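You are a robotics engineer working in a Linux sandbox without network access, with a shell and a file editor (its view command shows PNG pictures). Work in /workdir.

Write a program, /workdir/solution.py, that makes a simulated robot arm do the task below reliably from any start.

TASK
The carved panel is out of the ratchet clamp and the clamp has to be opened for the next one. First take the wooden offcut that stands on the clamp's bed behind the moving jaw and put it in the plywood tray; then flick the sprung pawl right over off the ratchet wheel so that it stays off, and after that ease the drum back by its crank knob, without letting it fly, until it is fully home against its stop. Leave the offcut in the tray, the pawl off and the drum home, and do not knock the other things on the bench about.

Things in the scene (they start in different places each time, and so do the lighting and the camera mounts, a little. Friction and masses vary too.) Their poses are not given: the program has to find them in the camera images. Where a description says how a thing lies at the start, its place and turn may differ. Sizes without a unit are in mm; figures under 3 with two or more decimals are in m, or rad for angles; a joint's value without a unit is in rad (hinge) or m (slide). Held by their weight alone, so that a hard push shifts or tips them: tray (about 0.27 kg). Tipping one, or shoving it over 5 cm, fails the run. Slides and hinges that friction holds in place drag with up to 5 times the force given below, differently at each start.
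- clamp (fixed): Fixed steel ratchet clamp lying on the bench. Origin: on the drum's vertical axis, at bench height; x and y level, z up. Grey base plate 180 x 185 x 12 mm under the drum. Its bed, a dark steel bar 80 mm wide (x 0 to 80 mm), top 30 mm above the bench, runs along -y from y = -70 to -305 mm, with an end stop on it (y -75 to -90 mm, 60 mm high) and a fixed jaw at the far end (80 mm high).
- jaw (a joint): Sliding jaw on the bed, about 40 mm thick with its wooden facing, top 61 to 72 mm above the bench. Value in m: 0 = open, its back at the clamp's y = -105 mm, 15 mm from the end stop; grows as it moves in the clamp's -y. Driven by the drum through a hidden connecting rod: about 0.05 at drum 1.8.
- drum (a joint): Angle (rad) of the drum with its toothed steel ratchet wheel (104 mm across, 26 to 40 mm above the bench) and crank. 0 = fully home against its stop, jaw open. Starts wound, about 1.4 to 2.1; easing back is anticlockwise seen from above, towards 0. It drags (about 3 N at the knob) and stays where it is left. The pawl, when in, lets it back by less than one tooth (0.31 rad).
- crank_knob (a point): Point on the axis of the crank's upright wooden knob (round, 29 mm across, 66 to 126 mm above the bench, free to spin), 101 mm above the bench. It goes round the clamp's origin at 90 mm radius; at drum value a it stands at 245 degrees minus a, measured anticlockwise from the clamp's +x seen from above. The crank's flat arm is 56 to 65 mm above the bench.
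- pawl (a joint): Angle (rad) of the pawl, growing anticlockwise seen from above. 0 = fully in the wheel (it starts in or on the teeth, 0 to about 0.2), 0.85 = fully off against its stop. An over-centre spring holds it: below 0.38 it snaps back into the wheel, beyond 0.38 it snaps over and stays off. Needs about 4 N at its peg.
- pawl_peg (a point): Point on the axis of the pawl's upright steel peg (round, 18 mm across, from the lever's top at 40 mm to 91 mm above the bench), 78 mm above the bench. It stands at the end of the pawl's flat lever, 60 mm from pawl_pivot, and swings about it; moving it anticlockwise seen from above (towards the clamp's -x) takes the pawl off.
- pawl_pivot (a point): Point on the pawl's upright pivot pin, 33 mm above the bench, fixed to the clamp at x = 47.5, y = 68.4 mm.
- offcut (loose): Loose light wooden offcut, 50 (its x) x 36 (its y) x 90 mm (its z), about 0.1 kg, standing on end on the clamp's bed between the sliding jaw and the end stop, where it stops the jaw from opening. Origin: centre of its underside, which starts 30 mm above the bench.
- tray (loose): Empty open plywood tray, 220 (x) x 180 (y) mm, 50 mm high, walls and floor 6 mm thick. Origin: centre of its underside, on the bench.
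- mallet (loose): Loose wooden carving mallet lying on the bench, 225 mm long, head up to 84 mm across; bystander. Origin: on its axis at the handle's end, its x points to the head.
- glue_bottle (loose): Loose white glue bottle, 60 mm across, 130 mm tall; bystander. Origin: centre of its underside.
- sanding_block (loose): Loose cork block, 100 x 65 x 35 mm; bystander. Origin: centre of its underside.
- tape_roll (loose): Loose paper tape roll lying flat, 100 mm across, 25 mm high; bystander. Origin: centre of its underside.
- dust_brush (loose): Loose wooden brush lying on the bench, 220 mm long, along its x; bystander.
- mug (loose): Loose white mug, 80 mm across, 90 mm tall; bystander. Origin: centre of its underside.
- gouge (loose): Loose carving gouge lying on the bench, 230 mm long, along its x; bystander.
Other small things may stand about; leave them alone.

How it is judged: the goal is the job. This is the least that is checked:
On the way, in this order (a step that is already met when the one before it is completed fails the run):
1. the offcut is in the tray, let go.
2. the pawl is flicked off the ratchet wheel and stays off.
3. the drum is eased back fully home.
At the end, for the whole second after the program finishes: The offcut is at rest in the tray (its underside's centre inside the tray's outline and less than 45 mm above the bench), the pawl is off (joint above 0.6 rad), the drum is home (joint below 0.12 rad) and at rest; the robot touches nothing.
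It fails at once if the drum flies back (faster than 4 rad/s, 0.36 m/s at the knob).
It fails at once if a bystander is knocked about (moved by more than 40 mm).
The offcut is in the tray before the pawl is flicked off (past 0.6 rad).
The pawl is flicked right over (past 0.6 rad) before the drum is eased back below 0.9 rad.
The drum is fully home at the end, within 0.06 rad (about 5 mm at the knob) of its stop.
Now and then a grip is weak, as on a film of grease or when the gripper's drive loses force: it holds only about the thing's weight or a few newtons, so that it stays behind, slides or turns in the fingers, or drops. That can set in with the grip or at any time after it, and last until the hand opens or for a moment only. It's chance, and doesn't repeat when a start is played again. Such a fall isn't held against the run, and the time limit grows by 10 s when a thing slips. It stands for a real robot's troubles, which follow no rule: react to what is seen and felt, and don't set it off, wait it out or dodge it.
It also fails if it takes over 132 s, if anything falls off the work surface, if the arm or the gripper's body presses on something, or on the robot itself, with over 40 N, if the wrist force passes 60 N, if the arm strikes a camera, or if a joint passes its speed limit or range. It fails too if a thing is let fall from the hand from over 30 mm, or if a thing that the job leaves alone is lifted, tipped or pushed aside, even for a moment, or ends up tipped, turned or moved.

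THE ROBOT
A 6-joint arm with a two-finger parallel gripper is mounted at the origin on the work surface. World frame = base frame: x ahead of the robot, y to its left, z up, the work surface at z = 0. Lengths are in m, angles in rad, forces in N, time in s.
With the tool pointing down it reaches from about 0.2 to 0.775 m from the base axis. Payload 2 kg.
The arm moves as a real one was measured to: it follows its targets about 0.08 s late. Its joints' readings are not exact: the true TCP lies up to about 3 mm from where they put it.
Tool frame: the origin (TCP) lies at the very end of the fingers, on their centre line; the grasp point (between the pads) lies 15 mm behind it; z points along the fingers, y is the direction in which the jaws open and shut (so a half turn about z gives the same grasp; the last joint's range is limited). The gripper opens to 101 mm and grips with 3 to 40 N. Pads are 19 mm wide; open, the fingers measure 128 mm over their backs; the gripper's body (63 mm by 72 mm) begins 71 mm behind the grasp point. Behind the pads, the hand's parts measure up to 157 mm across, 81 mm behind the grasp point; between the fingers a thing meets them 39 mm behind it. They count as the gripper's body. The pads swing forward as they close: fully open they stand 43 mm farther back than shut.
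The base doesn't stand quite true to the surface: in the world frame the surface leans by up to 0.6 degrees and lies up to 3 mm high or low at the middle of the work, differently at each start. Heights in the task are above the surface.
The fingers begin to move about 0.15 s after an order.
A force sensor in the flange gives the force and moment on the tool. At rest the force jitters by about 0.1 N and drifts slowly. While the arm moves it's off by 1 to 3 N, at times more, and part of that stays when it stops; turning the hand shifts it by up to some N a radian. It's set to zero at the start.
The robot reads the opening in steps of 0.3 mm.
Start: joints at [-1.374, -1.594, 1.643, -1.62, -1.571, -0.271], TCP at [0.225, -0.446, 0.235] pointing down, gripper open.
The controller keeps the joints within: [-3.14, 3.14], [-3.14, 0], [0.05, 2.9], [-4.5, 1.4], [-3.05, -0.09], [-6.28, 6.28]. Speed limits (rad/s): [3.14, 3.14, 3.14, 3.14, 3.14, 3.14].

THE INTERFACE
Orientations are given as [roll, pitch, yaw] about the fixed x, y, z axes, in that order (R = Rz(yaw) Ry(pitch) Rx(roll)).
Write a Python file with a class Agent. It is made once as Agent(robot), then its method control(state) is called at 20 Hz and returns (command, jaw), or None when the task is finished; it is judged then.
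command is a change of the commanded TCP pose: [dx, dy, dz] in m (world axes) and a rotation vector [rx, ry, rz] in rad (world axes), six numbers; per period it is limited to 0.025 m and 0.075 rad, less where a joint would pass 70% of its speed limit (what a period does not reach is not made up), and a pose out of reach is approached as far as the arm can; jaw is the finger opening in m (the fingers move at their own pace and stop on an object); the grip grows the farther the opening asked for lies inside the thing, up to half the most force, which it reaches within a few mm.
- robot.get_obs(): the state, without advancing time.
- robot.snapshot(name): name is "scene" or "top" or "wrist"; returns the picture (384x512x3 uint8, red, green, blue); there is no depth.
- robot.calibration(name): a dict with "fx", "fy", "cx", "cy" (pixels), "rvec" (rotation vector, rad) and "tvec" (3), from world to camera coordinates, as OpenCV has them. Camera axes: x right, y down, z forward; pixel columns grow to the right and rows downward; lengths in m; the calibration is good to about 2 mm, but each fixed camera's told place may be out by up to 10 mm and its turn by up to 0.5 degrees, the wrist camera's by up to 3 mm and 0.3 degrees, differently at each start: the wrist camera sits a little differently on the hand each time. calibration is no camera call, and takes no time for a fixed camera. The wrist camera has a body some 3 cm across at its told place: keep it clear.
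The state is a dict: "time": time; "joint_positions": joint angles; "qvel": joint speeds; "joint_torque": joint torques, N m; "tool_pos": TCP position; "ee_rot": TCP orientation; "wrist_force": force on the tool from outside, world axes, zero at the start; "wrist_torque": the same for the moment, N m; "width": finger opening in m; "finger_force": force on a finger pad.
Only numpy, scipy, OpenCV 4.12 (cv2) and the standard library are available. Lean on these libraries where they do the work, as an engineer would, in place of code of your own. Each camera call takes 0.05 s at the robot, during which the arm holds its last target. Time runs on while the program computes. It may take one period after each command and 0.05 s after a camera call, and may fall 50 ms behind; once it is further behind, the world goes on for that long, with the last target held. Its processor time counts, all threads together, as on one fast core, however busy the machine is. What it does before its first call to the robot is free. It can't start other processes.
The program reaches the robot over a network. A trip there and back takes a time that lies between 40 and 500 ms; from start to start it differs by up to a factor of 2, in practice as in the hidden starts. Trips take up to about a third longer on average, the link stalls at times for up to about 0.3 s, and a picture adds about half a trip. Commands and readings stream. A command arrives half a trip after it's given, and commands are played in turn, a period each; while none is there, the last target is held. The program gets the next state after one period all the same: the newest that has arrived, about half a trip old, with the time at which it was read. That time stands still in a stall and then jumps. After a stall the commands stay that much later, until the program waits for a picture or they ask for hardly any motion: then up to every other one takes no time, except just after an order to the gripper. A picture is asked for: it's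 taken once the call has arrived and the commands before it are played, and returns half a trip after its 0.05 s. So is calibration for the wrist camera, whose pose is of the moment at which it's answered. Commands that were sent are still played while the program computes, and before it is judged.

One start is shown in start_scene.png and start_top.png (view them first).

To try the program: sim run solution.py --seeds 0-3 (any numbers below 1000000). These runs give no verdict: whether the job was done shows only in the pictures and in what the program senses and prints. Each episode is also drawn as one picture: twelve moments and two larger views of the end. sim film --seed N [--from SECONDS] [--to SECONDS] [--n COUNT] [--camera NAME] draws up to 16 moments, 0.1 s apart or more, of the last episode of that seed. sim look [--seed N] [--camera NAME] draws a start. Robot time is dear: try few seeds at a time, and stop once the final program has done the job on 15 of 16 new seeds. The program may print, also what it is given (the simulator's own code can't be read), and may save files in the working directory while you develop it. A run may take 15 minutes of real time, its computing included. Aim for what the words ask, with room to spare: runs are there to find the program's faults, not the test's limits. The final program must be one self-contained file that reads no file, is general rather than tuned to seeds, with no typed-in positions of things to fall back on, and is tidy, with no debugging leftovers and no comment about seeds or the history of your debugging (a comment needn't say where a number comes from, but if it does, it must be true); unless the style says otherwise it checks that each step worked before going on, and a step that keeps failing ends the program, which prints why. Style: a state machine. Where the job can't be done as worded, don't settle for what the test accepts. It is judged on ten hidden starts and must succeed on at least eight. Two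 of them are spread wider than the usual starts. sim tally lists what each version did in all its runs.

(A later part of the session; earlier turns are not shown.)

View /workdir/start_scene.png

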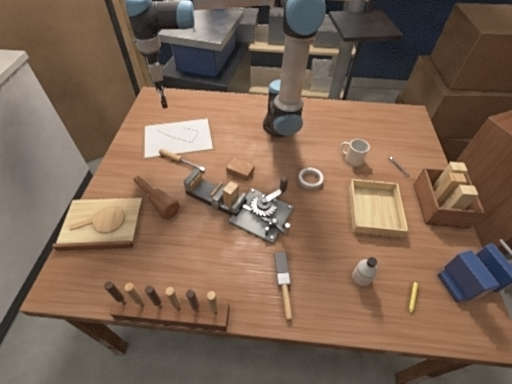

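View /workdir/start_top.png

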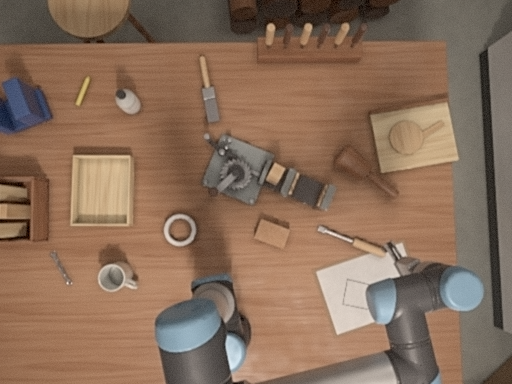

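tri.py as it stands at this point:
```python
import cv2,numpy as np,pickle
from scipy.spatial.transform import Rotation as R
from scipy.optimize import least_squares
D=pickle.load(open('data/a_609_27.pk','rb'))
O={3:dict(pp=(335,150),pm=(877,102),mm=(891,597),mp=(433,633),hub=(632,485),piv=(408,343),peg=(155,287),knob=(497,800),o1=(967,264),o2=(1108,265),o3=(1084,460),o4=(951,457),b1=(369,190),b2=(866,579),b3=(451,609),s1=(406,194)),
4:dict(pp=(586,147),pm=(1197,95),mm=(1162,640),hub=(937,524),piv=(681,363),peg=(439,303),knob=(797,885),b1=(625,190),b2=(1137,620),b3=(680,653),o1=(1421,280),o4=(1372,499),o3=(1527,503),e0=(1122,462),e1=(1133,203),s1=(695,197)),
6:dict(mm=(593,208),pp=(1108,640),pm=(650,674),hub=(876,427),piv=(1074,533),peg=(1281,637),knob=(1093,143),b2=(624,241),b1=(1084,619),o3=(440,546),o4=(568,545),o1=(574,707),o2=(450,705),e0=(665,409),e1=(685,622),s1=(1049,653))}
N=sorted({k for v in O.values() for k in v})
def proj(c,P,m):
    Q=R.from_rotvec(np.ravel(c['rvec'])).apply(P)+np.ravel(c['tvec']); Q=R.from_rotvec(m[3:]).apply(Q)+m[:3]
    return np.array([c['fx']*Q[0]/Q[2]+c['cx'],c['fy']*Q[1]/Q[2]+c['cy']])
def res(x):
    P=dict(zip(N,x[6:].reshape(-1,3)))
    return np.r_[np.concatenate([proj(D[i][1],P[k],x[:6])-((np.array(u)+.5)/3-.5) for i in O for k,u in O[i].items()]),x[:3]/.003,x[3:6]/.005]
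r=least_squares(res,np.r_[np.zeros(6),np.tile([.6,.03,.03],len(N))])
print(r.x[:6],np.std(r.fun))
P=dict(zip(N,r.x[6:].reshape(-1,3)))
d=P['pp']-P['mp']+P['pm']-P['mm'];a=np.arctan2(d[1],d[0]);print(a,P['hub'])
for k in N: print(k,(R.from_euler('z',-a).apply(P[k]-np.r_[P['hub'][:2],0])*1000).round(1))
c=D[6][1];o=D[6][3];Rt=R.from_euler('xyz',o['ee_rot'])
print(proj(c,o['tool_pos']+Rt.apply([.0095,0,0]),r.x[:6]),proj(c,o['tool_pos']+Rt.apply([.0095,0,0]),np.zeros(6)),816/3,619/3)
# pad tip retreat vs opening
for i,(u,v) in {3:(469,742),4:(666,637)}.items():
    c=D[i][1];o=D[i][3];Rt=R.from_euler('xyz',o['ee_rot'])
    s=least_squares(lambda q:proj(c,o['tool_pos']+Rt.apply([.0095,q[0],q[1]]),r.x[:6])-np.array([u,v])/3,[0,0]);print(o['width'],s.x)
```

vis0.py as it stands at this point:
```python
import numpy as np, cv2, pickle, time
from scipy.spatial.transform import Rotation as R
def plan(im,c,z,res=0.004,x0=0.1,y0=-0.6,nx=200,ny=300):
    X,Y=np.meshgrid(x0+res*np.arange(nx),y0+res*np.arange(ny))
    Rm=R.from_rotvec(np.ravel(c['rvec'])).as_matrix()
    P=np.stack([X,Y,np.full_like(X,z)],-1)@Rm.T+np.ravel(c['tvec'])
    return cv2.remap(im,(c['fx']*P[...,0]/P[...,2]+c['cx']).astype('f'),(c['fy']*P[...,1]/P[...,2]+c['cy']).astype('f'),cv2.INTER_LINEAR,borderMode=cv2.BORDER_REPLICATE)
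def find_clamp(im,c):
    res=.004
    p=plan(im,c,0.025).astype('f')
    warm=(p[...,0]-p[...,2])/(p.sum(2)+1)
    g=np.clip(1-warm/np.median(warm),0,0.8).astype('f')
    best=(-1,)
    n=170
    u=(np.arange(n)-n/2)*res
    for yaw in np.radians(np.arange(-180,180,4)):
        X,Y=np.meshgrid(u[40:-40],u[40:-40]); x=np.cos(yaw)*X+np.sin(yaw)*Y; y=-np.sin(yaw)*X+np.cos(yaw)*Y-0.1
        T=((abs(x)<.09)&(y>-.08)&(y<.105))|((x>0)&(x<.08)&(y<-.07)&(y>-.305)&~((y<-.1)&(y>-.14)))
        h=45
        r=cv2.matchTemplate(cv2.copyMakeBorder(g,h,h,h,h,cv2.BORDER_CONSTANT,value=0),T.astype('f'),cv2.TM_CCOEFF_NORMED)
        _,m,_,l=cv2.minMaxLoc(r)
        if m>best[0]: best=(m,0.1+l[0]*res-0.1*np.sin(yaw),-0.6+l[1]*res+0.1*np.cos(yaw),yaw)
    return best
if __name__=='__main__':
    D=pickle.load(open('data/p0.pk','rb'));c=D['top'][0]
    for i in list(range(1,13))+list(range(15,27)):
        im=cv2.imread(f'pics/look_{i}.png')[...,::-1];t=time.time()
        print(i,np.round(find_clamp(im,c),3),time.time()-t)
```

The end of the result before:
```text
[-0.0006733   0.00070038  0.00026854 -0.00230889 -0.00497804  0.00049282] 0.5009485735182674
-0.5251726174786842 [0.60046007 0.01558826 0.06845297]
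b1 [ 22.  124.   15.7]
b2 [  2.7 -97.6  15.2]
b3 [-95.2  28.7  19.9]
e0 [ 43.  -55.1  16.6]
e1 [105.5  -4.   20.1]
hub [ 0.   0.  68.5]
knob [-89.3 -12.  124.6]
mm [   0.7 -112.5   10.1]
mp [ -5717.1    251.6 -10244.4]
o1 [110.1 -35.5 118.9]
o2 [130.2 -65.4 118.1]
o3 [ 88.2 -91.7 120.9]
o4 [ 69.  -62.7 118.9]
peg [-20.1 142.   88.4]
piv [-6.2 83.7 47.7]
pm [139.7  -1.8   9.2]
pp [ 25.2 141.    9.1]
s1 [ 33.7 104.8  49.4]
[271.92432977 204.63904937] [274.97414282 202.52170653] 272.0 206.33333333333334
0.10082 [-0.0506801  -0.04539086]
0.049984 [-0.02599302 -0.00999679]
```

```bash
cd /workdir; sed -i "s/d=P\['pp'\]-P\['mp'\]+P\['pm'\]-P\['mm'\]/d=P['pm']-P['mm']/; s/,mp=(433,633)//" tri.py; python3 tri.py
```

```text
[-0.0006733   0.00070038  0.00026854 -0.00230889 -0.00497804  0.00049282] 0.5059329702007735
0.14721413704646807 [0.60046007 0.01558826 0.06845297]
b1 [94.5 83.4 15.7]
b2 [-58.7 -78.1  15.2]
b3 [-56.5  81.8  19.9]
e0 [ -0.7 -69.9  16.6]
e1 [ 80.1 -68.8  20.1]
hub [ 0.   0.  68.5]
knob [-77.4  46.2 124.6]
mm [-69.5 -88.4  10.1]
o1 [ 64.  -96.4 118.9]
o2 [  61.1 -132.3  118.1]
o3 [  11.9 -126.7  120.9]
o4 [ 14.9 -92.  118.9]
peg [ 72.7 123.6  88.4]
piv [47.3 69.3 47.7]
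pm [108.1 -88.4   9.2]
pp [107.5  94.6   9.1]
s1 [91.6 61.  49.4]
[271.92433037 204.63904913] [274.97414282 202.52170653] 272.0 206.33333333333334
0.10082 [-0.0506801  -0.04539086]
0.049984 [-0.02599302 -0.00999679]
```

```bash
cd /workdir; cat > part_vision.py <<'E'
"""Open a ratchet clamp: offcut into the tray, pawl off the wheel, drum eased home.

The overhead camera finds the clamp and the tray roughly.  Two opposed wrist
pictures then fix the clamp's pose and the wrist camera's true mount, and the
offcut, pawl and crank are found by fitting their outlines.  A state machine
(see Agent) does the job with the tool pointing down and checks every step.
Units: m, rad, N, s.
"""
import itertools
from dataclasses import dataclass

import cv2
import numpy as np
from scipy.optimize import differential_evolution, least_squares
from scipy.spatial.transform import Rotation

# The clamp, in its own frame.  Rectangles are (x min, x max, y min, y max).
PLATE, PLATE_TOP = (-0.070, 0.110, -0.090, 0.095), 0.012
BED, BED_TOP = (0.0, 0.080, -0.305, -0.070), 0.030
CRANK_RADIUS, CRANK_TOP, CRANK_HALF_WIDTH = 0.090, 0.065, 0.010
CRANK_HOME = np.radians(245)
KNOB_RADIUS, KNOB_TOP = 0.0145, 0.126
PIVOT, LEVER_LENGTH, LEVER_TOP = np.array([0.0475, 0.0684]), 0.060, 0.040
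LEVER_IN = np.radians(65)
PEG_RADIUS, PEG_TOP = 0.009, 0.091

OFFCUT_SIZE = np.array([0.050, 0.036, 0.090])
TRAY_HALF, TRAY_HEIGHT, TRAY_WALL = np.array([0.110, 0.090]), 0.050, 0.006

WORK_AREA = (0.05, 0.90, -0.75, 0.75)
HAND_ROW = 240  # the open hand hides the wrist picture below this row


# ---------------------------------------------------------------- geometry

def about_z(angle):
    return Rotation.from_euler("z", angle)


def heading(angle):
    """Level unit vector(s) at the given angle(s)."""
    return np.stack([np.cos(angle), np.sin(angle), np.zeros_like(angle)], axis=-1)


def nearest_turn(angle, reference, period=np.pi):
    """The angle, shifted by whole periods to lie nearest to the reference."""
    return angle + period * np.round((reference - angle) / period)


def in_rectangle(x, y, rectangle):
    return (x > rectangle[0]) & (x < rectangle[1]) & (y > rectangle[2]) & (y < rectangle[3])


def knob_point(drum, height):
    return CRANK_RADIUS * heading(CRANK_HOME - drum) + [0, 0, height]


def peg_point(pawl, height):
    return LEVER_LENGTH * heading(LEVER_IN + pawl) + [*PIVOT, height]


@dataclass
class Pose:
    position: np.ndarray
    rotation: Rotation

    @property
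    def yaw(self):
        return self.rotation.as_euler("xyz")[2]

    def to_world(self, points):
        return np.asarray(points) @ self.rotation.as_matrix().T + self.position

    def to_local(self, points):
        return (np.asarray(points) - self.position) @ self.rotation.as_matrix()


# ------------------------------------------------------------------ pictures

def sample(image, pixels):
    """Bilinear samples of an image at pixels of any shape (..., 2)."""
    rows = pixels.reshape(-1, 2).astype(np.float32)
    count = len(rows)
    rows = np.pad(rows, ((0, -count % 1024), (0, 0))).reshape(-1, 1024, 2)
    values = cv2.remap(image, rows, None, cv2.INTER_LINEAR, borderMode=cv2.BORDER_REPLICATE)
    return values.reshape(-1, *image.shape[2:])[:count].reshape(pixels.shape[:-1] + image.shape[2:])


class View:
    """A picture, the pose of its camera, and the colour maps that the fits use."""

    def __init__(self, picture, calibration, camera, last_row=383):
        self.focal = np.array([calibration["fx"], calibration["fy"]])
        self.centre = np.array([calibration["cx"], calibration["cy"]])
        self.camera = camera
        self.limit = np.array([picture.shape[1] - 1, last_row])
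        self.colour = cv2.GaussianBlur(picture.astype(np.float32), (0, 0), 0.7)
        red, green, blue = cv2.split(self.colour)
        warmth = (red - blue) / (red + green + blue + 10)
        # 1 on grey things and 0 on wood; the bench fills most of any picture.
        self.steel = np.clip(1.25 - 1.5 * warmth / np.median(warmth), 0, 1)
        # Above 0 on wood that is yellower than the bench.
        hue = (green - blue) / np.maximum(red - blue, 5)
        self.yellow = (hue - np.median(hue[self.steel < 0.2])) * (self.steel < 0.7)
        level = np.log(self.colour + 30)
        self.slopes = [cv2.Sobel(level, cv2.CV_32F, dx, 1 - dx, scale=1 / 8) for dx in (1, 0)]

    def project(self, points, camera=None):
        local = (camera or self.camera).to_local(points)
        return local[..., :2] / local[..., 2:] * self.focal + self.centre

    def ray(self, pixel):
        direction = self.camera.rotation.apply([*((pixel - self.centre) / self.focal), 1])
        return direction / np.linalg.norm(direction)

    def sees(self, pixels):
        return np.all((pixels > 1) & (pixels < self.limit - 1), axis=-1)

    def normals(self, points, tangents):
        """Pixels of edge points, and the edges' unit normals in the picture."""
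        pixels = self.project(points)
        along = self.project(points + 1e-3 * tangents) - pixels
        along /= np.linalg.norm(along, axis=-1, keepdims=True) + 1e-9
        return pixels, along[..., ::-1] * [-1, 1]

    def edge_support(self, points, tangents):
        """How clearly (0 to 1) the picture shows an edge along each tangent."""
        pixels, normals = self.normals(points, tangents)
        du, dv = (sample(slope, pixels) for slope in self.slopes)
        nu, nv = np.split(normals.astype(np.float32), 2, axis=-1)
        across = np.linalg.norm(du * nu + dv * nv, axis=-1)
        along = np.linalg.norm(du * nv - dv * nu, axis=-1)
        strength = np.maximum(across - along, 0)
        return strength / (strength + 0.06) * self.sees(pixels)


def match_outline(view, image, height, outline, radius, area, yaws, cell):
    """Best place of a flat outline(x, y) in a plan of the image.  Returns (pose, score)."""
    reach = int(radius / cell)
    x, y = np.meshgrid(np.arange(area[0] - reach * cell, area[1] + reach * cell, cell),
                       np.arange(area[2] - reach * cell, area[3] + reach * cell, cell))
    pixels = view.project(np.stack([x, y, np.full_like(x, height)], axis=-1))
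    plan = sample(image, pixels) * view.sees(pixels)
    u, v = np.meshgrid(*[np.arange(-reach, reach + 1) * cell] * 2)
    matches = []
    for yaw in yaws:
        c, s = np.cos(yaw), np.sin(yaw)
        template = outline(c * u + s * v, c * v - s * u).astype(np.float32)
        _, score, _, (i, j) = cv2.minMaxLoc(cv2.matchTemplate(plan, template, cv2.TM_CCOEFF_NORMED))
        matches.append((score, area[0] + i * cell, area[2] + j * cell, yaw))
    score, x, y, yaw = max(matches)
    return Pose(np.array([x, y, 0.0]), about_z(yaw)), score


# ------------------------------------------------------------ clamp and tray

def find_clamp(view, near=None):
    """Rough pose of the clamp's grey outline, anywhere or close to an earlier estimate."""
    middle = np.array([0.02, -0.10, 0.0])

    def outline(x, y):
        x, y = x + middle[0], y + middle[1]
        return in_rectangle(x, y, PLATE) | (in_rectangle(x, y, BED) & (y < -0.15))

    if near is None:
        search = WORK_AREA, np.radians(np.arange(-180, 180, 5)), 0.006
    else:
        x, y, _ = near.to_world(middle)
        search = ((x - 0.05, x + 0.05, y - 0.05, y + 0.05),
                  near.yaw + np.radians(np.arange(-12, 13, 1.5)), 0.003)
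    pose, score = match_outline(view, view.steel, 0.018, outline, 0.22, *search)
    return Pose(pose.to_world(-middle), pose.rotation), score


def find_tray(view):
    def outline(x, y):
        return (abs(x) < TRAY_HALF[0]) & (abs(y) < TRAY_HALF[1])

    plywood = np.clip(view.yellow / 0.15 - 0.3, 0, 1)
    return match_outline(view, plywood, 0.8 * TRAY_HEIGHT, outline, 0.16, WORK_AREA,
                         np.radians(np.arange(-90, 90, 5)), 0.005)


def clamp_edges():
    """Points and tangents on the clamp's top edges that have steel on the left, bench on the right."""
    x0, x1, y0, y1 = PLATE
    runs = [((x1, y0), (x1, y1), PLATE_TOP), ((x1, y1), (x0, y1), PLATE_TOP),
            ((x0, y1), (x0, y0), PLATE_TOP), ((x0, y0), (BED[0], y0), PLATE_TOP),
            ((BED[0], -0.20), (BED[0], -0.27), BED_TOP), ((BED[1], -0.27), (BED[1], -0.20), BED_TOP)]
    points, tangents = [], []
    for start, end, height in runs:
        start, end = np.array([*start, height]), np.array([*end, height])
        length = np.linalg.norm(end - start)
        for share in np.arange(0.006, length - 0.004, 0.005) / length:
            points.append(start + share * (end - start))
            tangents.append((end - start) / length)
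    return np.array(points), np.array(tangents)


def nudged(pose, change):
    """The pose after a shift and a turn (six numbers) along its own axes."""
    return Pose(pose.to_world(change[:3]), pose.rotation * Rotation.from_rotvec(change[3:]))


def fit_clamp(views, rough):
    """Fit the clamp's pose and the wrist camera's mount error to the steel's edges.

    Returns the pose, the mount error, and the share of edge points that agree.
    """
    points, tangents = clamp_edges()
    spread = np.array([0.05, 0.05, 0.004, 0.006, 0.006, 0.2] + [0.002] * 3 + [0.004] * 3)
    change = np.zeros(12)

    def predicted(change, view):
        return view.project(nudged(rough, change[:6]).to_world(points), nudged(view.camera, change[6:]))

    def misfit(change):
        return np.concatenate([np.sum((predicted(change, view) - edge) * normals, axis=1)[good]
                               for view, edge, normals, good in found])

    for reach in (16, 8, 4):
        offsets = np.arange(-reach, reach + 0.1, 0.25)
        found = []
        for view in views:
            clamp = nudged(rough, change[:6])
            _, normals = view.normals(clamp.to_world(points), clamp.rotation.apply(tangents))
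            pixels = predicted(change, view)
            across = pixels[:, None] + offsets[:, None] * normals[:, None]
            fall = (sample(view.steel, across - 1.5 * normals[:, None])
                    - sample(view.steel, across + 1.5 * normals[:, None]))
            edge = across[np.arange(len(points)), fall.argmax(axis=1)]
            found.append((view, edge, normals, (fall.max(axis=1) > 0.5) & view.sees(edge)))
        change = least_squares(lambda c: np.r_[misfit(c), c / spread], change, x_scale=spread,
                               loss="cauchy", f_scale=reach / 4).x
    agreement = np.sum(abs(misfit(change)) < 1.5) / (len(points) * len(views))
    return nudged(rough, change[:6]), change[6:], agreement


def circle_edges(centres, radius, count=24):
    angles = np.linspace(0, 2 * np.pi, count, endpoint=False)
    points = centres[:, None] + radius * heading(angles)
    return points, np.broadcast_to(heading(angles + np.pi / 2), points.shape)


def bar_edges(root, angles, half_width, start, end):
    along, side = heading(angles)[:, None], heading(angles + np.pi / 2)[:, None]
    axis = root + np.linspace(start, end, 12)[:, None] * along
    points = np.concatenate([axis + half_width * side, axis - half_width * side], axis=1)
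    return points, np.broadcast_to(along, points.shape)


def best_angle(views, clamp, angles, outlines):
    """The joint angle whose outlines the views support best, and that support."""
    turn = clamp.rotation.as_matrix().T
    support = np.mean([view.edge_support(clamp.to_world(points), tangents @ turn).mean(axis=1)
                       for view in views for points, tangents in outlines], axis=0)
    return angles[support.argmax()], support.max()


def read_drum(views, clamp):
    angles = np.arange(-0.2, 2.6, 0.005)
    return best_angle(views, clamp, angles, [
        bar_edges([0, 0, CRANK_TOP], CRANK_HOME - angles, CRANK_HALF_WIDTH, 0.018, 0.070),
        circle_edges(knob_point(angles, KNOB_TOP - 0.010), KNOB_RADIUS)])


def read_pawl(views, clamp):
    angles = np.arange(-0.15, 1.0, 0.005)
    return best_angle(views, clamp, angles, [
        bar_edges([*PIVOT, LEVER_TOP], LEVER_IN + angles, 0.006, 0.016, 0.048),
        circle_edges(peg_point(angles, PEG_TOP), PEG_RADIUS)])


# -------------------------------------------------------------------- offcut

def box_edges():
    """Points on the offcut's edges, their tangents, and the normals of the two faces at each."""
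    axes, half = np.eye(3), OFFCUT_SIZE / 2
    rows = []
    for along in range(3):
        one, other = np.delete(axes, along, axis=0)
        count = int(OFFCUT_SIZE[along] / 0.009)
        for a, b, share in itertools.product((-1, 1), (-1, 1), np.linspace(-0.85, 0.85, count)):
            rows.append(((a * one + b * other + share * axes[along]) * half,
                         axes[along], a * one, b * other))
    return np.array(rows).transpose(1, 0, 2)


BOX_EDGES = box_edges()


def box_support(views, centres, rotations):
    """How well the views show the offcut's visible edges, for each of many poses."""
    arms, tangents, *faces = BOX_EDGES[:, None] @ rotations.as_matrix().transpose(0, 2, 1)
    points = centres[:, None] + arms
    total = 0
    for view in views:
        sight = view.camera.position - points
        visible = np.any([np.sum(sight * face, axis=-1) > 0 for face in faces], axis=0)
        # Upper edges count most: the lower ones are often hidden or in shadow.
        weight = visible * np.where(arms[..., 2] > 0.012, 1.0, 0.4)
        wood = 1 - sample(view.steel, view.project(points - 0.25 * arms))
        support = view.edge_support(points, tangents) * wood
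        total = total + np.sum(support * weight, axis=1) / weight.sum(axis=1)
    return total / len(views)


def fit_offcut(views, guess, spans):
    """Best pose of the offcut's centre within spans (x, y, z, turns about x, y, z) of a guess."""
    def poses(changes):
        return (guess.position + changes[:, :3],
                Rotation.from_euler("xyz", changes[:, 3:]) * guess.rotation)

    best = differential_evolution(
        lambda changes: -box_support(views, *poses(changes.T)), [(-s, s) for s in spans],
        popsize=20, maxiter=50, tol=0.005, rng=0, polish=False, vectorized=True, updating="deferred")
    centres, rotations = poses(best.x[None])
    return Pose(centres[0], rotations[0]), -best.fun

E
cat > off1.py <<'E'
from part_vision import *
import pickle,glob,time
def cam(c):
    r=Rotation.from_rotvec(np.ravel(c['rvec'])).inv(); return Pose(-r.apply(np.ravel(c['tvec'])),r)
def draw(v,sets,k=2):
    im=cv2.resize(v.colour[...,::-1].astype('uint8'),None,fx=k,fy=k,interpolation=cv2.INTER_CUBIC)
    for P,col in sets:
        for u in v.project(P.reshape(-1,3)): cv2.circle(im,tuple(np.round((u+.5)*k-.5).astype(int).tolist()),1,col,-1)
    return im
def sets(cl,d,p,ob):
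    d=np.array([d]);p=np.array([p])
    S=[(cl.to_world(clamp_edges()[0]),(0,255,0))]+[(cl.to_world(e[0]),(0,0,255)) for e in (bar_edges([0,0,CRANK_TOP],CRANK_HOME-d,CRANK_HALF_WIDTH,.018,.07),circle_edges(knob_point(d,KNOB_TOP-.01),KNOB_RADIUS),bar_edges([*PIVOT,LEVER_TOP],LEVER_IN+p,.006,.016,.048),circle_edges(peg_point(p,PEG_TOP),PEG_RADIUS))]
    if ob is not None: S.append((ob.to_world(BOX_EDGES[0]),(255,0,0)))
    return S
if __name__=='__main__':
  rows=[]
  for f in sorted(glob.glob('data/a_*')):
    D=pickle.load(open(f,'rb'))
    V=[View(im,c,cam(c),HAND_ROW if n=='wrist' else 383) for n,c,im,o in D]
    t=time.time();cl,s=find_clamp(V[0]);tr,s2=find_tray(V[0]);print(cl.position,cl.yaw,s,tr.position,tr.yaw,s2,time.time()-t)
    t=time.time();cl,s=find_clamp(V[3],cl);print(cl.position,cl.yaw,s,time.time()-t)
    vs=[V[3],V[6]]
    t=time.time();cl,m,s=fit_clamp(vs,cl);print(cl.position,cl.rotation.as_euler('xyz'),m.round(4),s,time.time()-t)
    for v in V[2:8]: v.camera=nudged(v.camera,m)
    d=read_drum(vs,cl);p=read_pawl(vs,cl);print(d,p,[(read_drum([v],cl)[0],read_pawl([v],cl)[0]) for v in vs])
    t=time.time();ob,s=fit_offcut(vs,Pose(cl.to_world([.04,-.118,.075]),cl.rotation),[.025,.02,.003,.01,.01,.4]);print(cl.to_local(ob.position),ob.yaw-cl.yaw,s,time.time()-t)
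    rows.append(np.hstack([draw(v,sets(cl,d[0],p[0],ob))[:540] for v in vs]))
  cv2.imwrite('m.png',np.vstack(rows))
  c=D[0][1]
  for i in list(range(1,13))+list(range(15,27)):
    v=View(cv2.imread(f'pics/look_{i}.png')[...,::-1],c,cam(c));cl,s=find_clamp(v);tr,s2=find_tray(v);print(i,cl.position.round(3),round(cl.yaw,2),round(s,2),tr.position.round(3),round(tr.yaw,2),round(s2,2))
E
python3 off1.py
```

View /workdir/m.png

```text
[0.58766866 0.14395374 0.        ] -0.17453292519943295 0.8479827642440796 [ 0.41 -0.06  0.  ] -1.3962634015954636 1.0 0.3696749210357666
[0.57400062 0.13885777 0.        ] -0.14835298641951797 0.8837676644325256 0.18884921073913574
[0.57553968 0.13793471 0.00280773] [ 0.00819227  0.00126803 -0.15584478] [-0.0007 -0.002   0.0001 -0.0002  0.0027  0.001 ] 0.8321428571428572 0.12120676040649414
(np.float64(1.7600000000000018), np.float32(0.41985944)) (np.float64(0.040000000000000174), np.float32(0.57894564)) [(np.float64(1.755000000000002), np.float64(0.04500000000000018)), (np.float64(1.7650000000000017), np.float64(0.02500000000000016))]
[ 0.04314209 -0.11361982  0.07597698] -0.09253777475566824 0.6946929927057057 0.5045144557952881
[0.58893903 0.02900781 0.        ] 0.17453292519943295 0.8729392886161804 [ 0.475 -0.275  0.   ] 0.9599310885968813 1.0 0.33923959732055664
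[0.59843874 0.0159454  0.        ] 0.14835298641951797 0.8855500817298889 0.2216806411743164
[ 0.59962748  0.01522784 -0.00077109] [0.00188793 0.0017897  0.14770425] [ 0.0006 -0.0007 -0.0005  0.0007  0.0044  0.0006] 0.85 0.10448145866394043
(np.float64(1.7000000000000017), np.float32(0.45499986)) (np.float64(0.010000000000000148), np.float32(0.48954195)) [(np.float64(1.6800000000000017), np.float64(0.010000000000000148)), (np.float64(1.7000000000000017), np.float64(-0.014999999999999875))]
[ 0.03783802 -0.11189393  0.07588459] -0.09760160934214032 0.6362982328396802 0.6285185813903809
[ 0.59736053 -0.10012365  0.        ] 0.08726646259971647 0.8700898289680481 [ 0.9  -0.62  0.  ] 0.3490658503988659 1.0 0.2993299961090088
[ 0.58380824 -0.10290688  0.        ] 0.11344640137963143 0.8661540746688843 0.1943197250366211
[ 0.58493019 -0.10090493 -0.00173534] [ 0.01190779 -0.00275221  0.10998311] [-0.0007 -0.0031 -0.0009 -0.0025 -0.0009 -0.0001] 0.8464285714285714 0.10467386245727539
(np.float64(1.7850000000000017), np.float32(0.44945315)) (np.float64(0.05000000000000018), np.float32(0.64919984)) [(np.float64(1.795000000000002), np.float64(0.05000000000000018)), (np.float64(1.7800000000000018), np.float64(0.03500000000000017))]
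[ 0.04091695 -0.11245617  0.07341026] -0.10833777785586912 0.5810673388049883 0.4354255199432373
1 [0.579 0.143 0.   ] -0.09 0.85 [0.74  0.025 0.   ] 0.0 1.0
2 [0.601 0.017 0.   ] 0.17 0.87 [ 0.49 -0.28  0.  ] -1.22 1.0
3 [ 0.597 -0.1    0.   ] 0.09 0.87 [0.735 0.255 0.   ] 1.31 1.0
4 [ 0.555 -0.082  0.   ] 0.09 0.9 [0.84 0.68 0.  ] -0.09 1.0
5 [ 0.591 -0.069  0.   ] 0.35 0.85 [ 0.455 -0.215  0.   ] -0.87 1.0
6 [0.546 0.088 0.   ] 0.0 0.86 [0.5   0.355 0.   ] 0.09 0.96
7 [0.501 0.044 0.   ] 0.09 0.87 [ 0.755 -0.315  0.   ] 1.13 1.0
8 [0.561 0.122 0.   ] 0.09 0.84 [ 0.8  -0.33  0.  ] -0.26 1.0
9 [0.573 0.134 0.   ] 0.09 0.86 [ 0.54  -0.075  0.   ] 0.09 1.0
10 [ 0.486 -0.042  0.   ] -0.17 0.82 [ 0.775 -0.275  0.   ] -0.26 1.0
11 [0.567 0.056 0.   ] 0.09 0.86 [0.495 0.355 0.   ] 0.0 0.96
12 [ 0.488 -0.075  0.   ] -0.44 0.88 [ 0.9  -0.07  0.  ] 1.13 1.0
15 [0.499 0.137 0.   ] 0.17 0.88 [ 0.715 -0.2    0.   ] -0.79 1.0
16 [0.501 0.164 0.   ] 0.09 0.83 [ 0.81  -0.335  0.   ] 0.26 1.0
17 [ 0.632 -0.08   0.   ] 0.44 0.9 [0.54 0.28 0.  ] 0.0 0.96
18 [ 0.576 -0.038  0.   ] 0.0 0.86 [0.06 0.09 0.  ] 1.4 1.0
19 [0.589 0.017 0.   ] 0.17 0.86 [0.745 0.625 0.   ] 1.4 1.0
20 [ 0.534 -0.104  0.   ] 0.0 0.88 [ 0.805 -0.215  0.   ] -0.35 1.0
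21 [0.569 0.013 0.   ] -0.52 0.86 [ 0.805 -0.28   0.   ] 1.4 1.0
22 [0.555 0.059 0.   ] -0.09 0.85 [0.13  0.685 0.   ] -1.4 1.0
23 [ 0.576 -0.024  0.   ] -0.17 0.86 [0.795 0.265 0.   ] -1.57 1.0
24 [0.519 0.02  0.   ] 0.09 0.87 [ 0.77 -0.18  0.  ] 0.17 1.0
25 [ 0.521 -0.035  0.   ] 0.26 0.85 [0.09  0.595 0.   ] -0.7 1.0
26 [0.525 0.017 0.   ] -0.09 0.86 [ 0.81  -0.285  0.   ] 0.87 1.0
```

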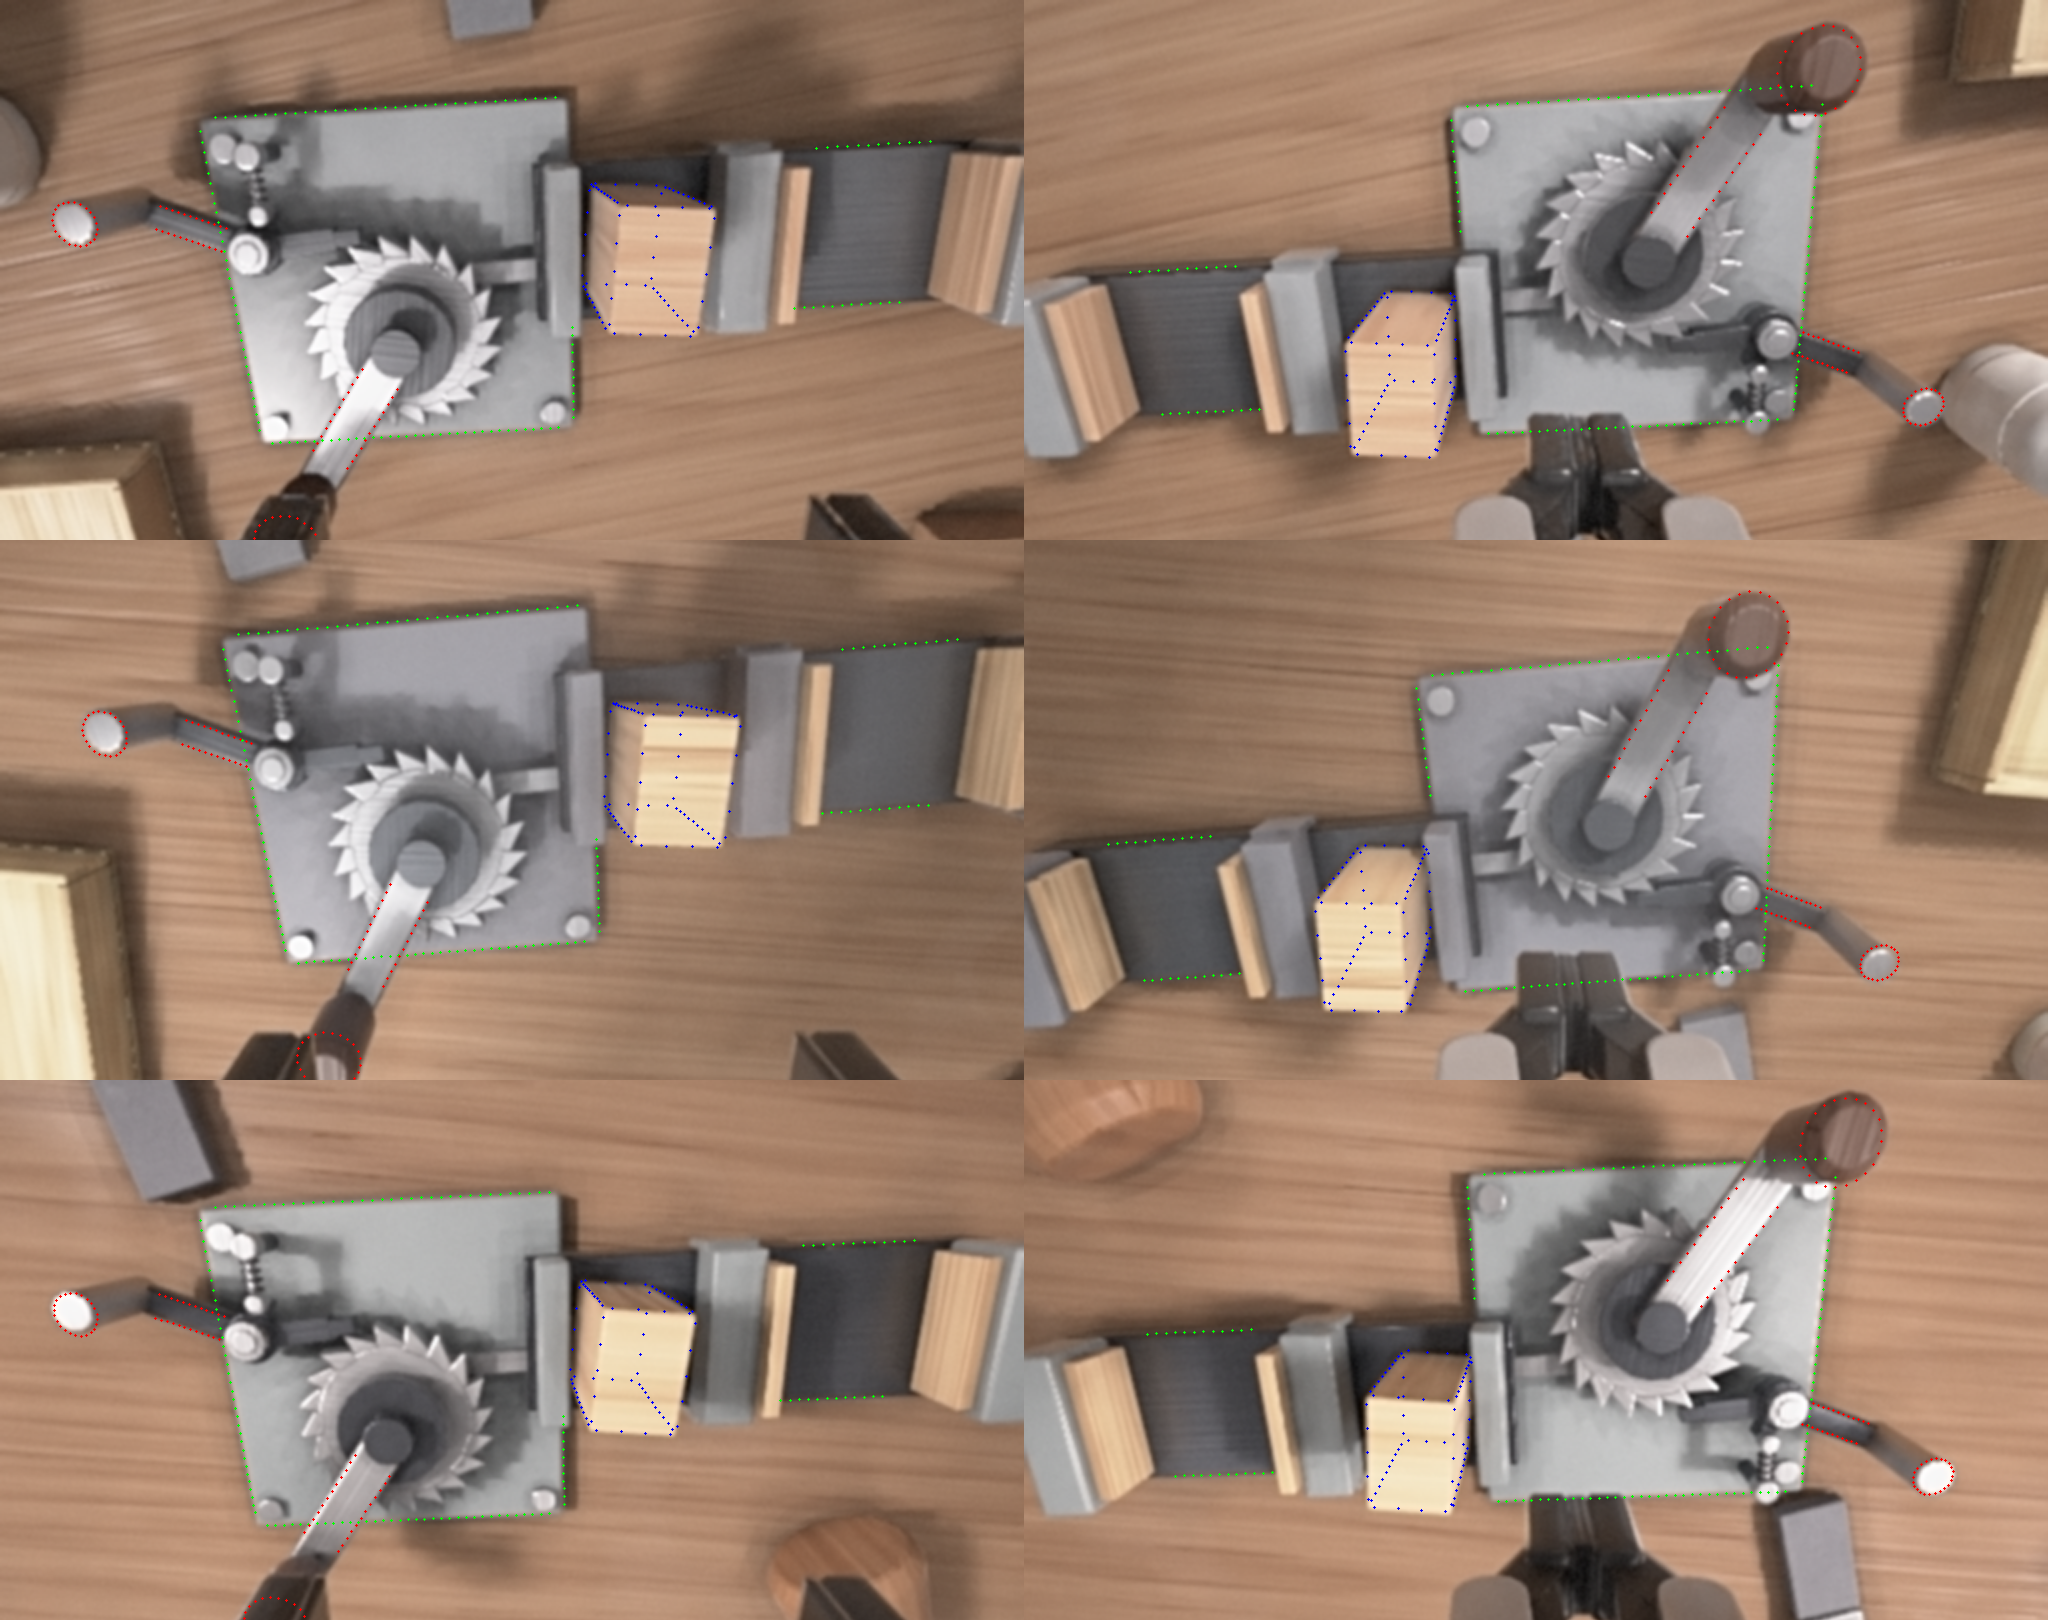

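```bash
cd /workdir; python3 - <<'E'
s=open('part_vision.py').read()
s=s.replace('''    """Best place of a flat outline(x, y) in a plan of the image.  Returns (pose, score)."""''','''    """Best place of a flat outline(x, y) in a plan of the image.

    Returns its pose and its score: the image's mean inside less its mean just outside.
    """''')
s=s.replace('''        template = outline(c * u + s * v, c * v - s * u).astype(np.float32)
        _, score, _, (i, j) = cv2.minMaxLoc(cv2.matchTemplate(plan, template, cv2.TM_CCOEFF_NORMED))
''','''        inside = outline(c * u + s * v, c * v - s * u).astype(np.float32)
        around = cv2.dilate(inside, None, iterations=round(0.02 / cell)) - inside
        template = inside / inside.sum() - around / around.sum()
        _, score, _, (i, j) = cv2.minMaxLoc(cv2.matchTemplate(plan, template, cv2.TM_CCORR))
''')
s=s.replace('outline, 0.22, *search','outline, 0.24, *search').replace('outline, 0.16, WORK','outline, 0.17, WORK')
s=s.replace('''            _, normals = view.normals(clamp.to_world(points), clamp.rotation.apply(tangents))
''','''            _, normals = view.normals(clamp.to_world(points), clamp.rotation.apply(tangents))
            # Where the camera sees the side face too, the steel does not end at the top edge.
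            outline = np.cross(clamp.to_local(view.camera.position) - points, tangents)[:, 2] < 0.03
''')
s=s.replace("(fall.max(axis=1) > 0.5) & view.sees(edge)))","outline & (fall.max(axis=1) > 0.5) & view.sees(edge)))")
open('part_vision.py','w').write(s)
E
python3 off1.py
cat > part_agent.py <<'E'

# ------------------------------------------------------------- state machine

PERIOD = 0.05
JAW_OPEN = 0.101
LOOK_HEIGHT, TRAVEL_HEIGHT = 0.26, 0.20
MAX_VISITS = 4


def pad_setback(opening):
    """How far the pads' ends stand behind the TCP at an opening."""
    return np.interp(opening, [0, 0.030, 0.050, 0.070, 0.085, 0.101], [0, 0.004, 0.009, 0.017, 0.026, 0.043])


class Agent:
    def __init__(self, robot):
        self.robot = robot
        self.obs = None
        self.goal = None
        self.jaw = JAW_OPEN
        self.visits = {}
        self.activity = self.survey()

    def control(self, state):
        self.obs = state
        while self.activity is not None:
            try:
                return next(self.activity), self.jaw
            except StopIteration as finished:
                self.enter(*finished.value)
        return None

    def enter(self, state, reason):
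        self.visits[state] = self.visits.get(state, 0) + 1
        if state is not None and self.visits[state] > MAX_VISITS:
            state, reason = None, f"giving up, {state.__name__} keeps failing: {reason}"
        print(f"{self.obs['time']:6.1f} s  {reason} -> {state.__name__ if state else 'end'}")
        self.activity = state() if state else None

    def survey(self):
        self.goal = self.reached()
        self.wrist_calibration = self.robot.calibration("wrist")
        camera, tool = told_pose(self.wrist_calibration), self.tool()
        self.mount = Pose(tool.to_local(camera.position), tool.rotation.inv() * camera.rotation)
        self.before = self.fixed_view("top")
        self.clamp, clamp_score = find_clamp(self.before)
        self.tray, tray_score = find_tray(self.before)
        yield from self.wait(PERIOD)
        return self.measure_clamp, f"{clamp_score} {tray_score} {self.tray.position}"

    def measure_clamp(self):
        rough = self.clamp
        views = [(yield from self.look(rough.to_world([-0.02, -0.03, 0]), rough.yaw))]
        clamp, _ = find_clamp(views[0], rough)
        views.append((yield from self.look(clamp.to_world([0.0, -0.03, 0]), clamp.yaw - np.pi)))
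        self.clamp, mount_error, agreement = fit_clamp(views, clamp)
        self.mount = nudged(self.mount, mount_error)
        for view in views:
            view.camera = nudged(view.camera, mount_error)
        self.tray.position[:2] += (self.clamp.position - rough.position)[:2]
        self.drum, s1 = read_drum(views, self.clamp)
        self.pawl, s2 = read_pawl(views, self.clamp)
        guess = Pose(self.clamp.to_world([0.04, -0.12, BED_TOP + OFFCUT_SIZE[2] / 2]), self.clamp.rotation)
        self.offcut, s3 = fit_offcut(views, guess, [0.025, 0.025, 0.002, 0.01, 0.01, 0.5])
        return self.pick, f"{agreement:.2f} {mount_error.round(4)} {self.clamp.position.round(4)} {self.clamp.yaw:.2f} {self.drum:.2f} {s1:.2f} {self.pawl:.2f} {s2:.2f} {s3:.2f}"

    def pick(self):
        x, y, z = self.offcut.position
        yaw = nearest_turn(self.offcut.yaw - np.pi / 2, -np.pi / 2)
        self.jaw = 0.080
        yield from self.move([x, y, z + 0.10], yaw)
        yield from self.move([x, y, z + 0.005], speed=0.08)
        yield from self.settle()
        yield from self.set_jaw(0.038)
        yield from self.move([x, y, TRAVEL_HEIGHT], speed=0.15)
        yield from self.settle()
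        return self.place, f"{self.obs['width']} {self.obs['finger_force']}"

    def place(self):
        x, y, _ = self.tray.position
        yield from self.move([x, y, TRAVEL_HEIGHT])
        floor = TRAY_WALL + 0.050
        yield from self.move([x, y, floor + 0.035], speed=0.15)
        yield from self.settle()
        if self.obs['width'] < 0.044:
            yield from self.move([x, y, TRAVEL_HEIGHT])
            return None, "lost"
        rest = self.obs["wrist_force"][2]
        touched = yield from self.creep([x, y, floor - 0.010], lambda: self.obs["wrist_force"][2] - rest > 4)
        yield from self.set_jaw(0.080)
        yield from self.move([x, y, TRAVEL_HEIGHT], speed=0.15)
        yield from self.look([x, y, 0], self.goal[3])
        return self.flick, f"{touched}"

    def flick(self):
        def finger(pawl, gap):
            return self.clamp.to_world(peg_point(pawl, 0.070) - gap * push)
        push = heading(LEVER_IN + 0.25 + np.pi / 2)
        start = finger(self.pawl, 0.026)
        self.jaw = 0.0
        yield from self.move([*start[:2], TRAVEL_HEIGHT], self.clamp.yaw + LEVER_IN + 0.25 - np.pi / 2)
        yield from self.move(start, speed=0.10)
        yield from self.move(finger(0.62, 0.0185), speed=0.03)
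        yield from self.settle()
        yield from self.move(finger(0.5, 0.0185), speed=0.05)
        yield from self.move([*self.goal[:2], TRAVEL_HEIGHT])
        self.jaw = JAW_OPEN
        view = yield from self.look(self.clamp.to_world([-0.02, 0.01, 0]), self.clamp.yaw)
        self.pawl, s = read_pawl([view], self.clamp)
        d = read_drum([view], self.clamp)
        return self.ease, f"{self.pawl:.2f} {s:.2f} {d}"

    def ease(self):
        def hand(drum):
            return np.r_[self.clamp.to_world(knob_point(drum, 0.088)), self.clamp.yaw + CRANK_HOME - drum - np.pi]
        start = hand(self.drum)
        self.jaw = 0.055
        yield from self.move([*start[:2], 0.16], start[3])
        yield from self.move(start[:3], speed=0.08)
        yield from self.settle()
        yield from self.set_jaw(0.020)
        yield from self.follow(lambda s: hand(self.drum + s * (0.08 - self.drum)), (self.drum - 0.08) / 0.35)
        yield from self.settle()
        tangent = self.clamp.rotation.apply(heading(CRANK_HOME + np.pi / 2))
        rest = self.obs["wrist_force"] @ tangent
        for drum in np.arange(0.07, -0.07, -0.01):
            yield self.step(hand(drum))
            yield from self.settle()
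            print(f"{drum:.2f} {self.obs['wrist_force'] @ tangent - rest:.1f} {self.obs['width']:.4f} {self.obs['finger_force']:.1f}")
            if rest - self.obs["wrist_force"] @ tangent > 15:
                break
        yield from self.set_jaw(0.055)
        yield from self.move([*self.goal[:2], TRAVEL_HEIGHT], speed=0.15)
        self.jaw = JAW_OPEN
        view = yield from self.look(self.clamp.to_world([-0.02, 0.0, 0]), self.clamp.yaw)
        return None, f"{read_drum([view], self.clamp)} {read_pawl([view], self.clamp)}"

    # ---- sensing

    def tool(self):
        return Pose(np.array(self.obs["tool_pos"]), Rotation.from_euler("xyz", self.obs["ee_rot"]))

    def reached(self):
        yaw = self.obs["ee_rot"][2]
        if self.goal is not None:
            yaw = nearest_turn(yaw, self.goal[3], 2 * np.pi)
        return np.r_[self.obs["tool_pos"], yaw]

    def fixed_view(self, name):
        calibration = self.robot.calibration(name)
        return View(self.robot.snapshot(name), calibration, told_pose(calibration))

    def look(self, point, yaw):
        yield from self.move([point[0], point[1], LOOK_HEIGHT], yaw)
        yield from self.settle()
        tool = self.tool()
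        camera = Pose(tool.to_world(self.mount.position), tool.rotation * self.mount.rotation)
        return View(self.robot.snapshot("wrist"), self.wrist_calibration, camera, HAND_ROW)

    # ---- motion

    def step(self, goal):
        change = goal - self.goal
        self.goal = np.array(goal)
        return np.r_[change[:3], 0, 0, change[3]]

    def wait(self, seconds):
        for _ in range(round(seconds / PERIOD)):
            yield np.zeros(6)

    def follow(self, path, seconds, stop=None):
        for phase in np.linspace(0, np.pi, int(seconds / PERIOD) + 2)[1:]:
            if stop and stop():
                return True
            yield self.step(path((1 - np.cos(phase)) / 2))
        return False

    def move(self, position, yaw=None, speed=0.25, stop=None):
        start = self.goal
        change = np.r_[position, start[3] if yaw is None else yaw] - start
        seconds = np.pi / 2 * max(np.linalg.norm(change[:3]) / (1.5 * speed), abs(change[3]) / 1.4, 0.25)
        return (yield from self.follow(lambda share: start + share * change, seconds, stop))

    def creep(self, position, stop, speed=0.015, lead=0.004):
        while not stop():
            remaining = position - self.goal[:3]
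            distance = np.linalg.norm(remaining)
            behind = np.linalg.norm(self.goal[:3] - self.obs["tool_pos"])
            if distance < 1e-6 and behind < 0.001:
                return False
            advance = np.clip(lead - behind, 0, min(speed * PERIOD, distance))
            yield self.step(self.goal + np.r_[remaining * advance / max(distance, 1e-9), 0])
        return True

    def settle(self):
        deadline = self.obs["time"] + 1.5
        while self.obs["time"] < deadline:
            yield np.zeros(6)
            error = self.reached() - self.goal
            if np.linalg.norm(error * [1, 1, 1, 0.2]) < 0.0003 and np.max(np.abs(self.obs["qvel"])) < 0.01:
                return

    def set_jaw(self, opening):
        self.jaw = opening
        first = last = self.obs["width"]
        began = changed = self.obs["time"]
        while self.obs["time"] - changed < 0.2 or (last == first and self.obs["time"] - began < 1.5):
            yield np.zeros(6)
            if abs(self.obs["width"] - last) > 0.0005:
                last, changed = self.obs["width"], self.obs["time"]


def told_pose(calibration):
    rotation = Rotation.from_rotvec(np.ravel(calibration["rvec"])).inv()
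    return Pose(-rotation.apply(np.ravel(calibration["tvec"])), rotation)
E
cat > part_debug.py <<'E'

import pickle as _pk
_Base=Agent
class _R:
    def __init__(s,r,log): s.r=r; s.log=log
    def calibration(s,n): return s.r.calibration(n)
    def get_obs(s): return s.r.get_obs()
    def snapshot(s,n): return s.r.snapshot(n)
_views=[]
_vi=View.__init__
def _init(self,picture,calibration,camera,*a,**k):
    _vi(self,picture,calibration,camera,*a,**k); _views.append((picture,calibration,self))
View.__init__=_init
class Agent(_Base):
    def __init__(s,r):
        s.log=[]; super().__init__(r)
    def control(s,st):
        try: out=super().control(st)
        except Exception:
            import traceback; print(traceback.format_exc()); out=None
        s.log.append((st,None if s.goal is None else s.goal.copy(),s.jaw,s.activity.__name__ if s.activity else '',len(_views)))
        if out is None:
            name='/workdir/data/r_%d.pk'%(int(_views[0][0].astype(np.int64).sum()//20000)%10000)
            P=lambda p:(p.position,p.rotation.as_rotvec())
            _pk.dump(dict(log=s.log,views=[(p,c,P(v.camera),int(v.limit[1])) for p,c,v in _views],clamp=P(s.clamp),tray=P(s.tray),offcut=P(s.offcut)),open(name,'wb')); print(name)
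        return out
E
cat part_vision.py part_agent.py part_debug.py > dbg.py
```

```text
[0.58766866 0.14395374 0.        ] -0.17453292519943295 0.7501450181007385 [0.45 0.42 0.  ] -0.17453292519943295 0.3586399555206299 0.321671724319458
[0.57400062 0.13885777 0.        ] -0.14835298641951797 0.7809835076332092 0.2501845359802246
[0.57552159 0.13789347 0.00290246] [ 0.00923976 -0.0014255  -0.15696587] [-0.0011 -0.0012  0.0002  0.0015  0.0036  0.0011] 0.8 0.13739347457885742
(np.float64(1.7650000000000017), np.float32(0.42462236)) (np.float64(0.040000000000000174), np.float32(0.57122695)) [(np.float64(1.755000000000002), np.float64(0.05000000000000018)), (np.float64(1.7700000000000018), np.float64(0.020000000000000157))]
[ 0.04334386 -0.11319213  0.07689241] -0.08747593358795663 0.6922744200930145 0.5584068298339844
[0.58893903 0.02900781 0.        ] 0.17453292519943295 0.7682700157165527 [0.46  0.305 0.   ] -0.08726646259971647 0.6152851581573486 0.15055060386657715
[0.59843874 0.0159454  0.        ] 0.14835298641951797 0.7890741229057312 0.1678175926208496
[ 0.59962055  0.01522759 -0.00085944] [0.00287142 0.00108848 0.14724167] [ 0.0004 -0.0003 -0.0004  0.0016  0.0048  0.0006] 0.8071428571428572 0.07352519035339355
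(np.float64(1.7000000000000017), np.float32(0.45230675)) (np.float64(0.010000000000000148), np.float32(0.48763722)) [(np.float64(1.6800000000000017), np.float64(0.010000000000000148)), (np.float64(1.7000000000000017), np.float64(-0.014999999999999875))]
[ 0.03782409 -0.11137865  0.07663372] -0.09755473605683922 0.6332342025330837 0.34780192375183105
[ 0.59736053 -0.10012365  0.        ] 0.08726646259971647 0.6696569919586182 [0.405 0.31  0.   ] -0.08726646259971647 0.504417359828949 0.1634082794189453
[ 0.58380824 -0.10290688  0.        ] 0.11344640137963143 0.728778600692749 0.16893553733825684
[ 0.58492437 -0.10093783 -0.00156826] [ 0.01281039 -0.00705975  0.10833008] [-0.0011 -0.0021 -0.0009 -0.0003  0.      0.0003] 0.8107142857142857 0.07275795936584473
(np.float64(1.7900000000000018), np.float32(0.46269724)) (np.float64(0.05000000000000018), np.float32(0.6395053)) [(np.float64(1.8000000000000018), np.float64(0.05000000000000018)), (np.float64(1.7850000000000017), np.float64(0.02500000000000016))]
[ 0.04148528 -0.11202668  0.07440132] -0.10016480295040661 0.576130553806091 0.3217737674713135
1 [0.579 0.143 0.   ] -0.09 0.73 [0.44  0.425 0.   ] -0.09 0.36
2 [0.601 0.017 0.   ] 0.17 0.75 [0.46  0.285 0.   ] 0.09 0.63
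3 [ 0.597 -0.1    0.   ] 0.09 0.67 [0.405 0.31  0.   ] -0.09 0.5
4 [ 0.555 -0.082  0.   ] 0.09 0.7 [0.605 0.34  0.   ] 0.0 0.39
5 [ 0.585 -0.069  0.   ] 0.35 0.71 [0.58 0.32 0.  ] 0.09 0.62
6 [0.546 0.088 0.   ] 0.0 0.72 [0.5   0.355 0.   ] 0.09 0.43
7 [0.522 0.031 0.   ] 1.66 0.65 [0.46  0.315 0.   ] 0.09 0.31
8 [0.561 0.122 0.   ] 0.09 0.71 [0.56 0.39 0.  ] 0.0 0.25
9 [0.573 0.134 0.   ] 0.09 0.73 [0.36  0.355 0.   ] -0.09 0.37
10 [ 0.486 -0.042  0.   ] -0.17 0.69 [0.42 0.26 0.  ] -0.09 0.56
11 [0.567 0.056 0.   ] 0.09 0.73 [0.495 0.355 0.   ] -0.09 0.38
12 [ 0.488 -0.075  0.   ] -0.44 0.76 [0.495 0.33  0.   ] 0.0 0.34
15 [0.499 0.137 0.   ] 0.17 0.78 [0.49  0.445 0.   ] 0.09 0.48
16 [0.501 0.164 0.   ] 0.09 0.72 [0.77 0.39 0.  ] -1.57 0.06
17 [ 0.632 -0.08   0.   ] 0.44 0.71 [0.54 0.28 0.  ] 0.09 0.45
18 [ 0.576 -0.044  0.   ] 0.0 0.67 [0.445 0.345 0.   ] 0.09 0.19
19 [0.589 0.023 0.   ] 0.17 0.72 [0.39 0.32 0.  ] 0.09 0.63
20 [ 0.534 -0.104  0.   ] 0.0 0.66 [0.47  0.315 0.   ] 0.09 0.45
21 [0.569 0.013 0.   ] -0.52 0.75 [0.78 0.35 0.  ] -1.57 0.06
22 [0.555 0.059 0.   ] -0.09 0.72 [0.46  0.385 0.   ] -0.09 0.65
23 [ 0.576 -0.024  0.   ] -0.17 0.74 [0.47 0.3  0.  ] -0.09 0.57
24 [0.519 0.02  0.   ] 0.09 0.66 [0.435 0.39  0.   ] -0.09 0.64
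25 [ 0.515 -0.029  0.   ] 0.26 0.7 [0.44  0.355 0.   ] -0.09 0.74
26 [0.525 0.017 0.   ] -0.09 0.72 [0.5  0.43 0.  ] -0.09 0.62
```

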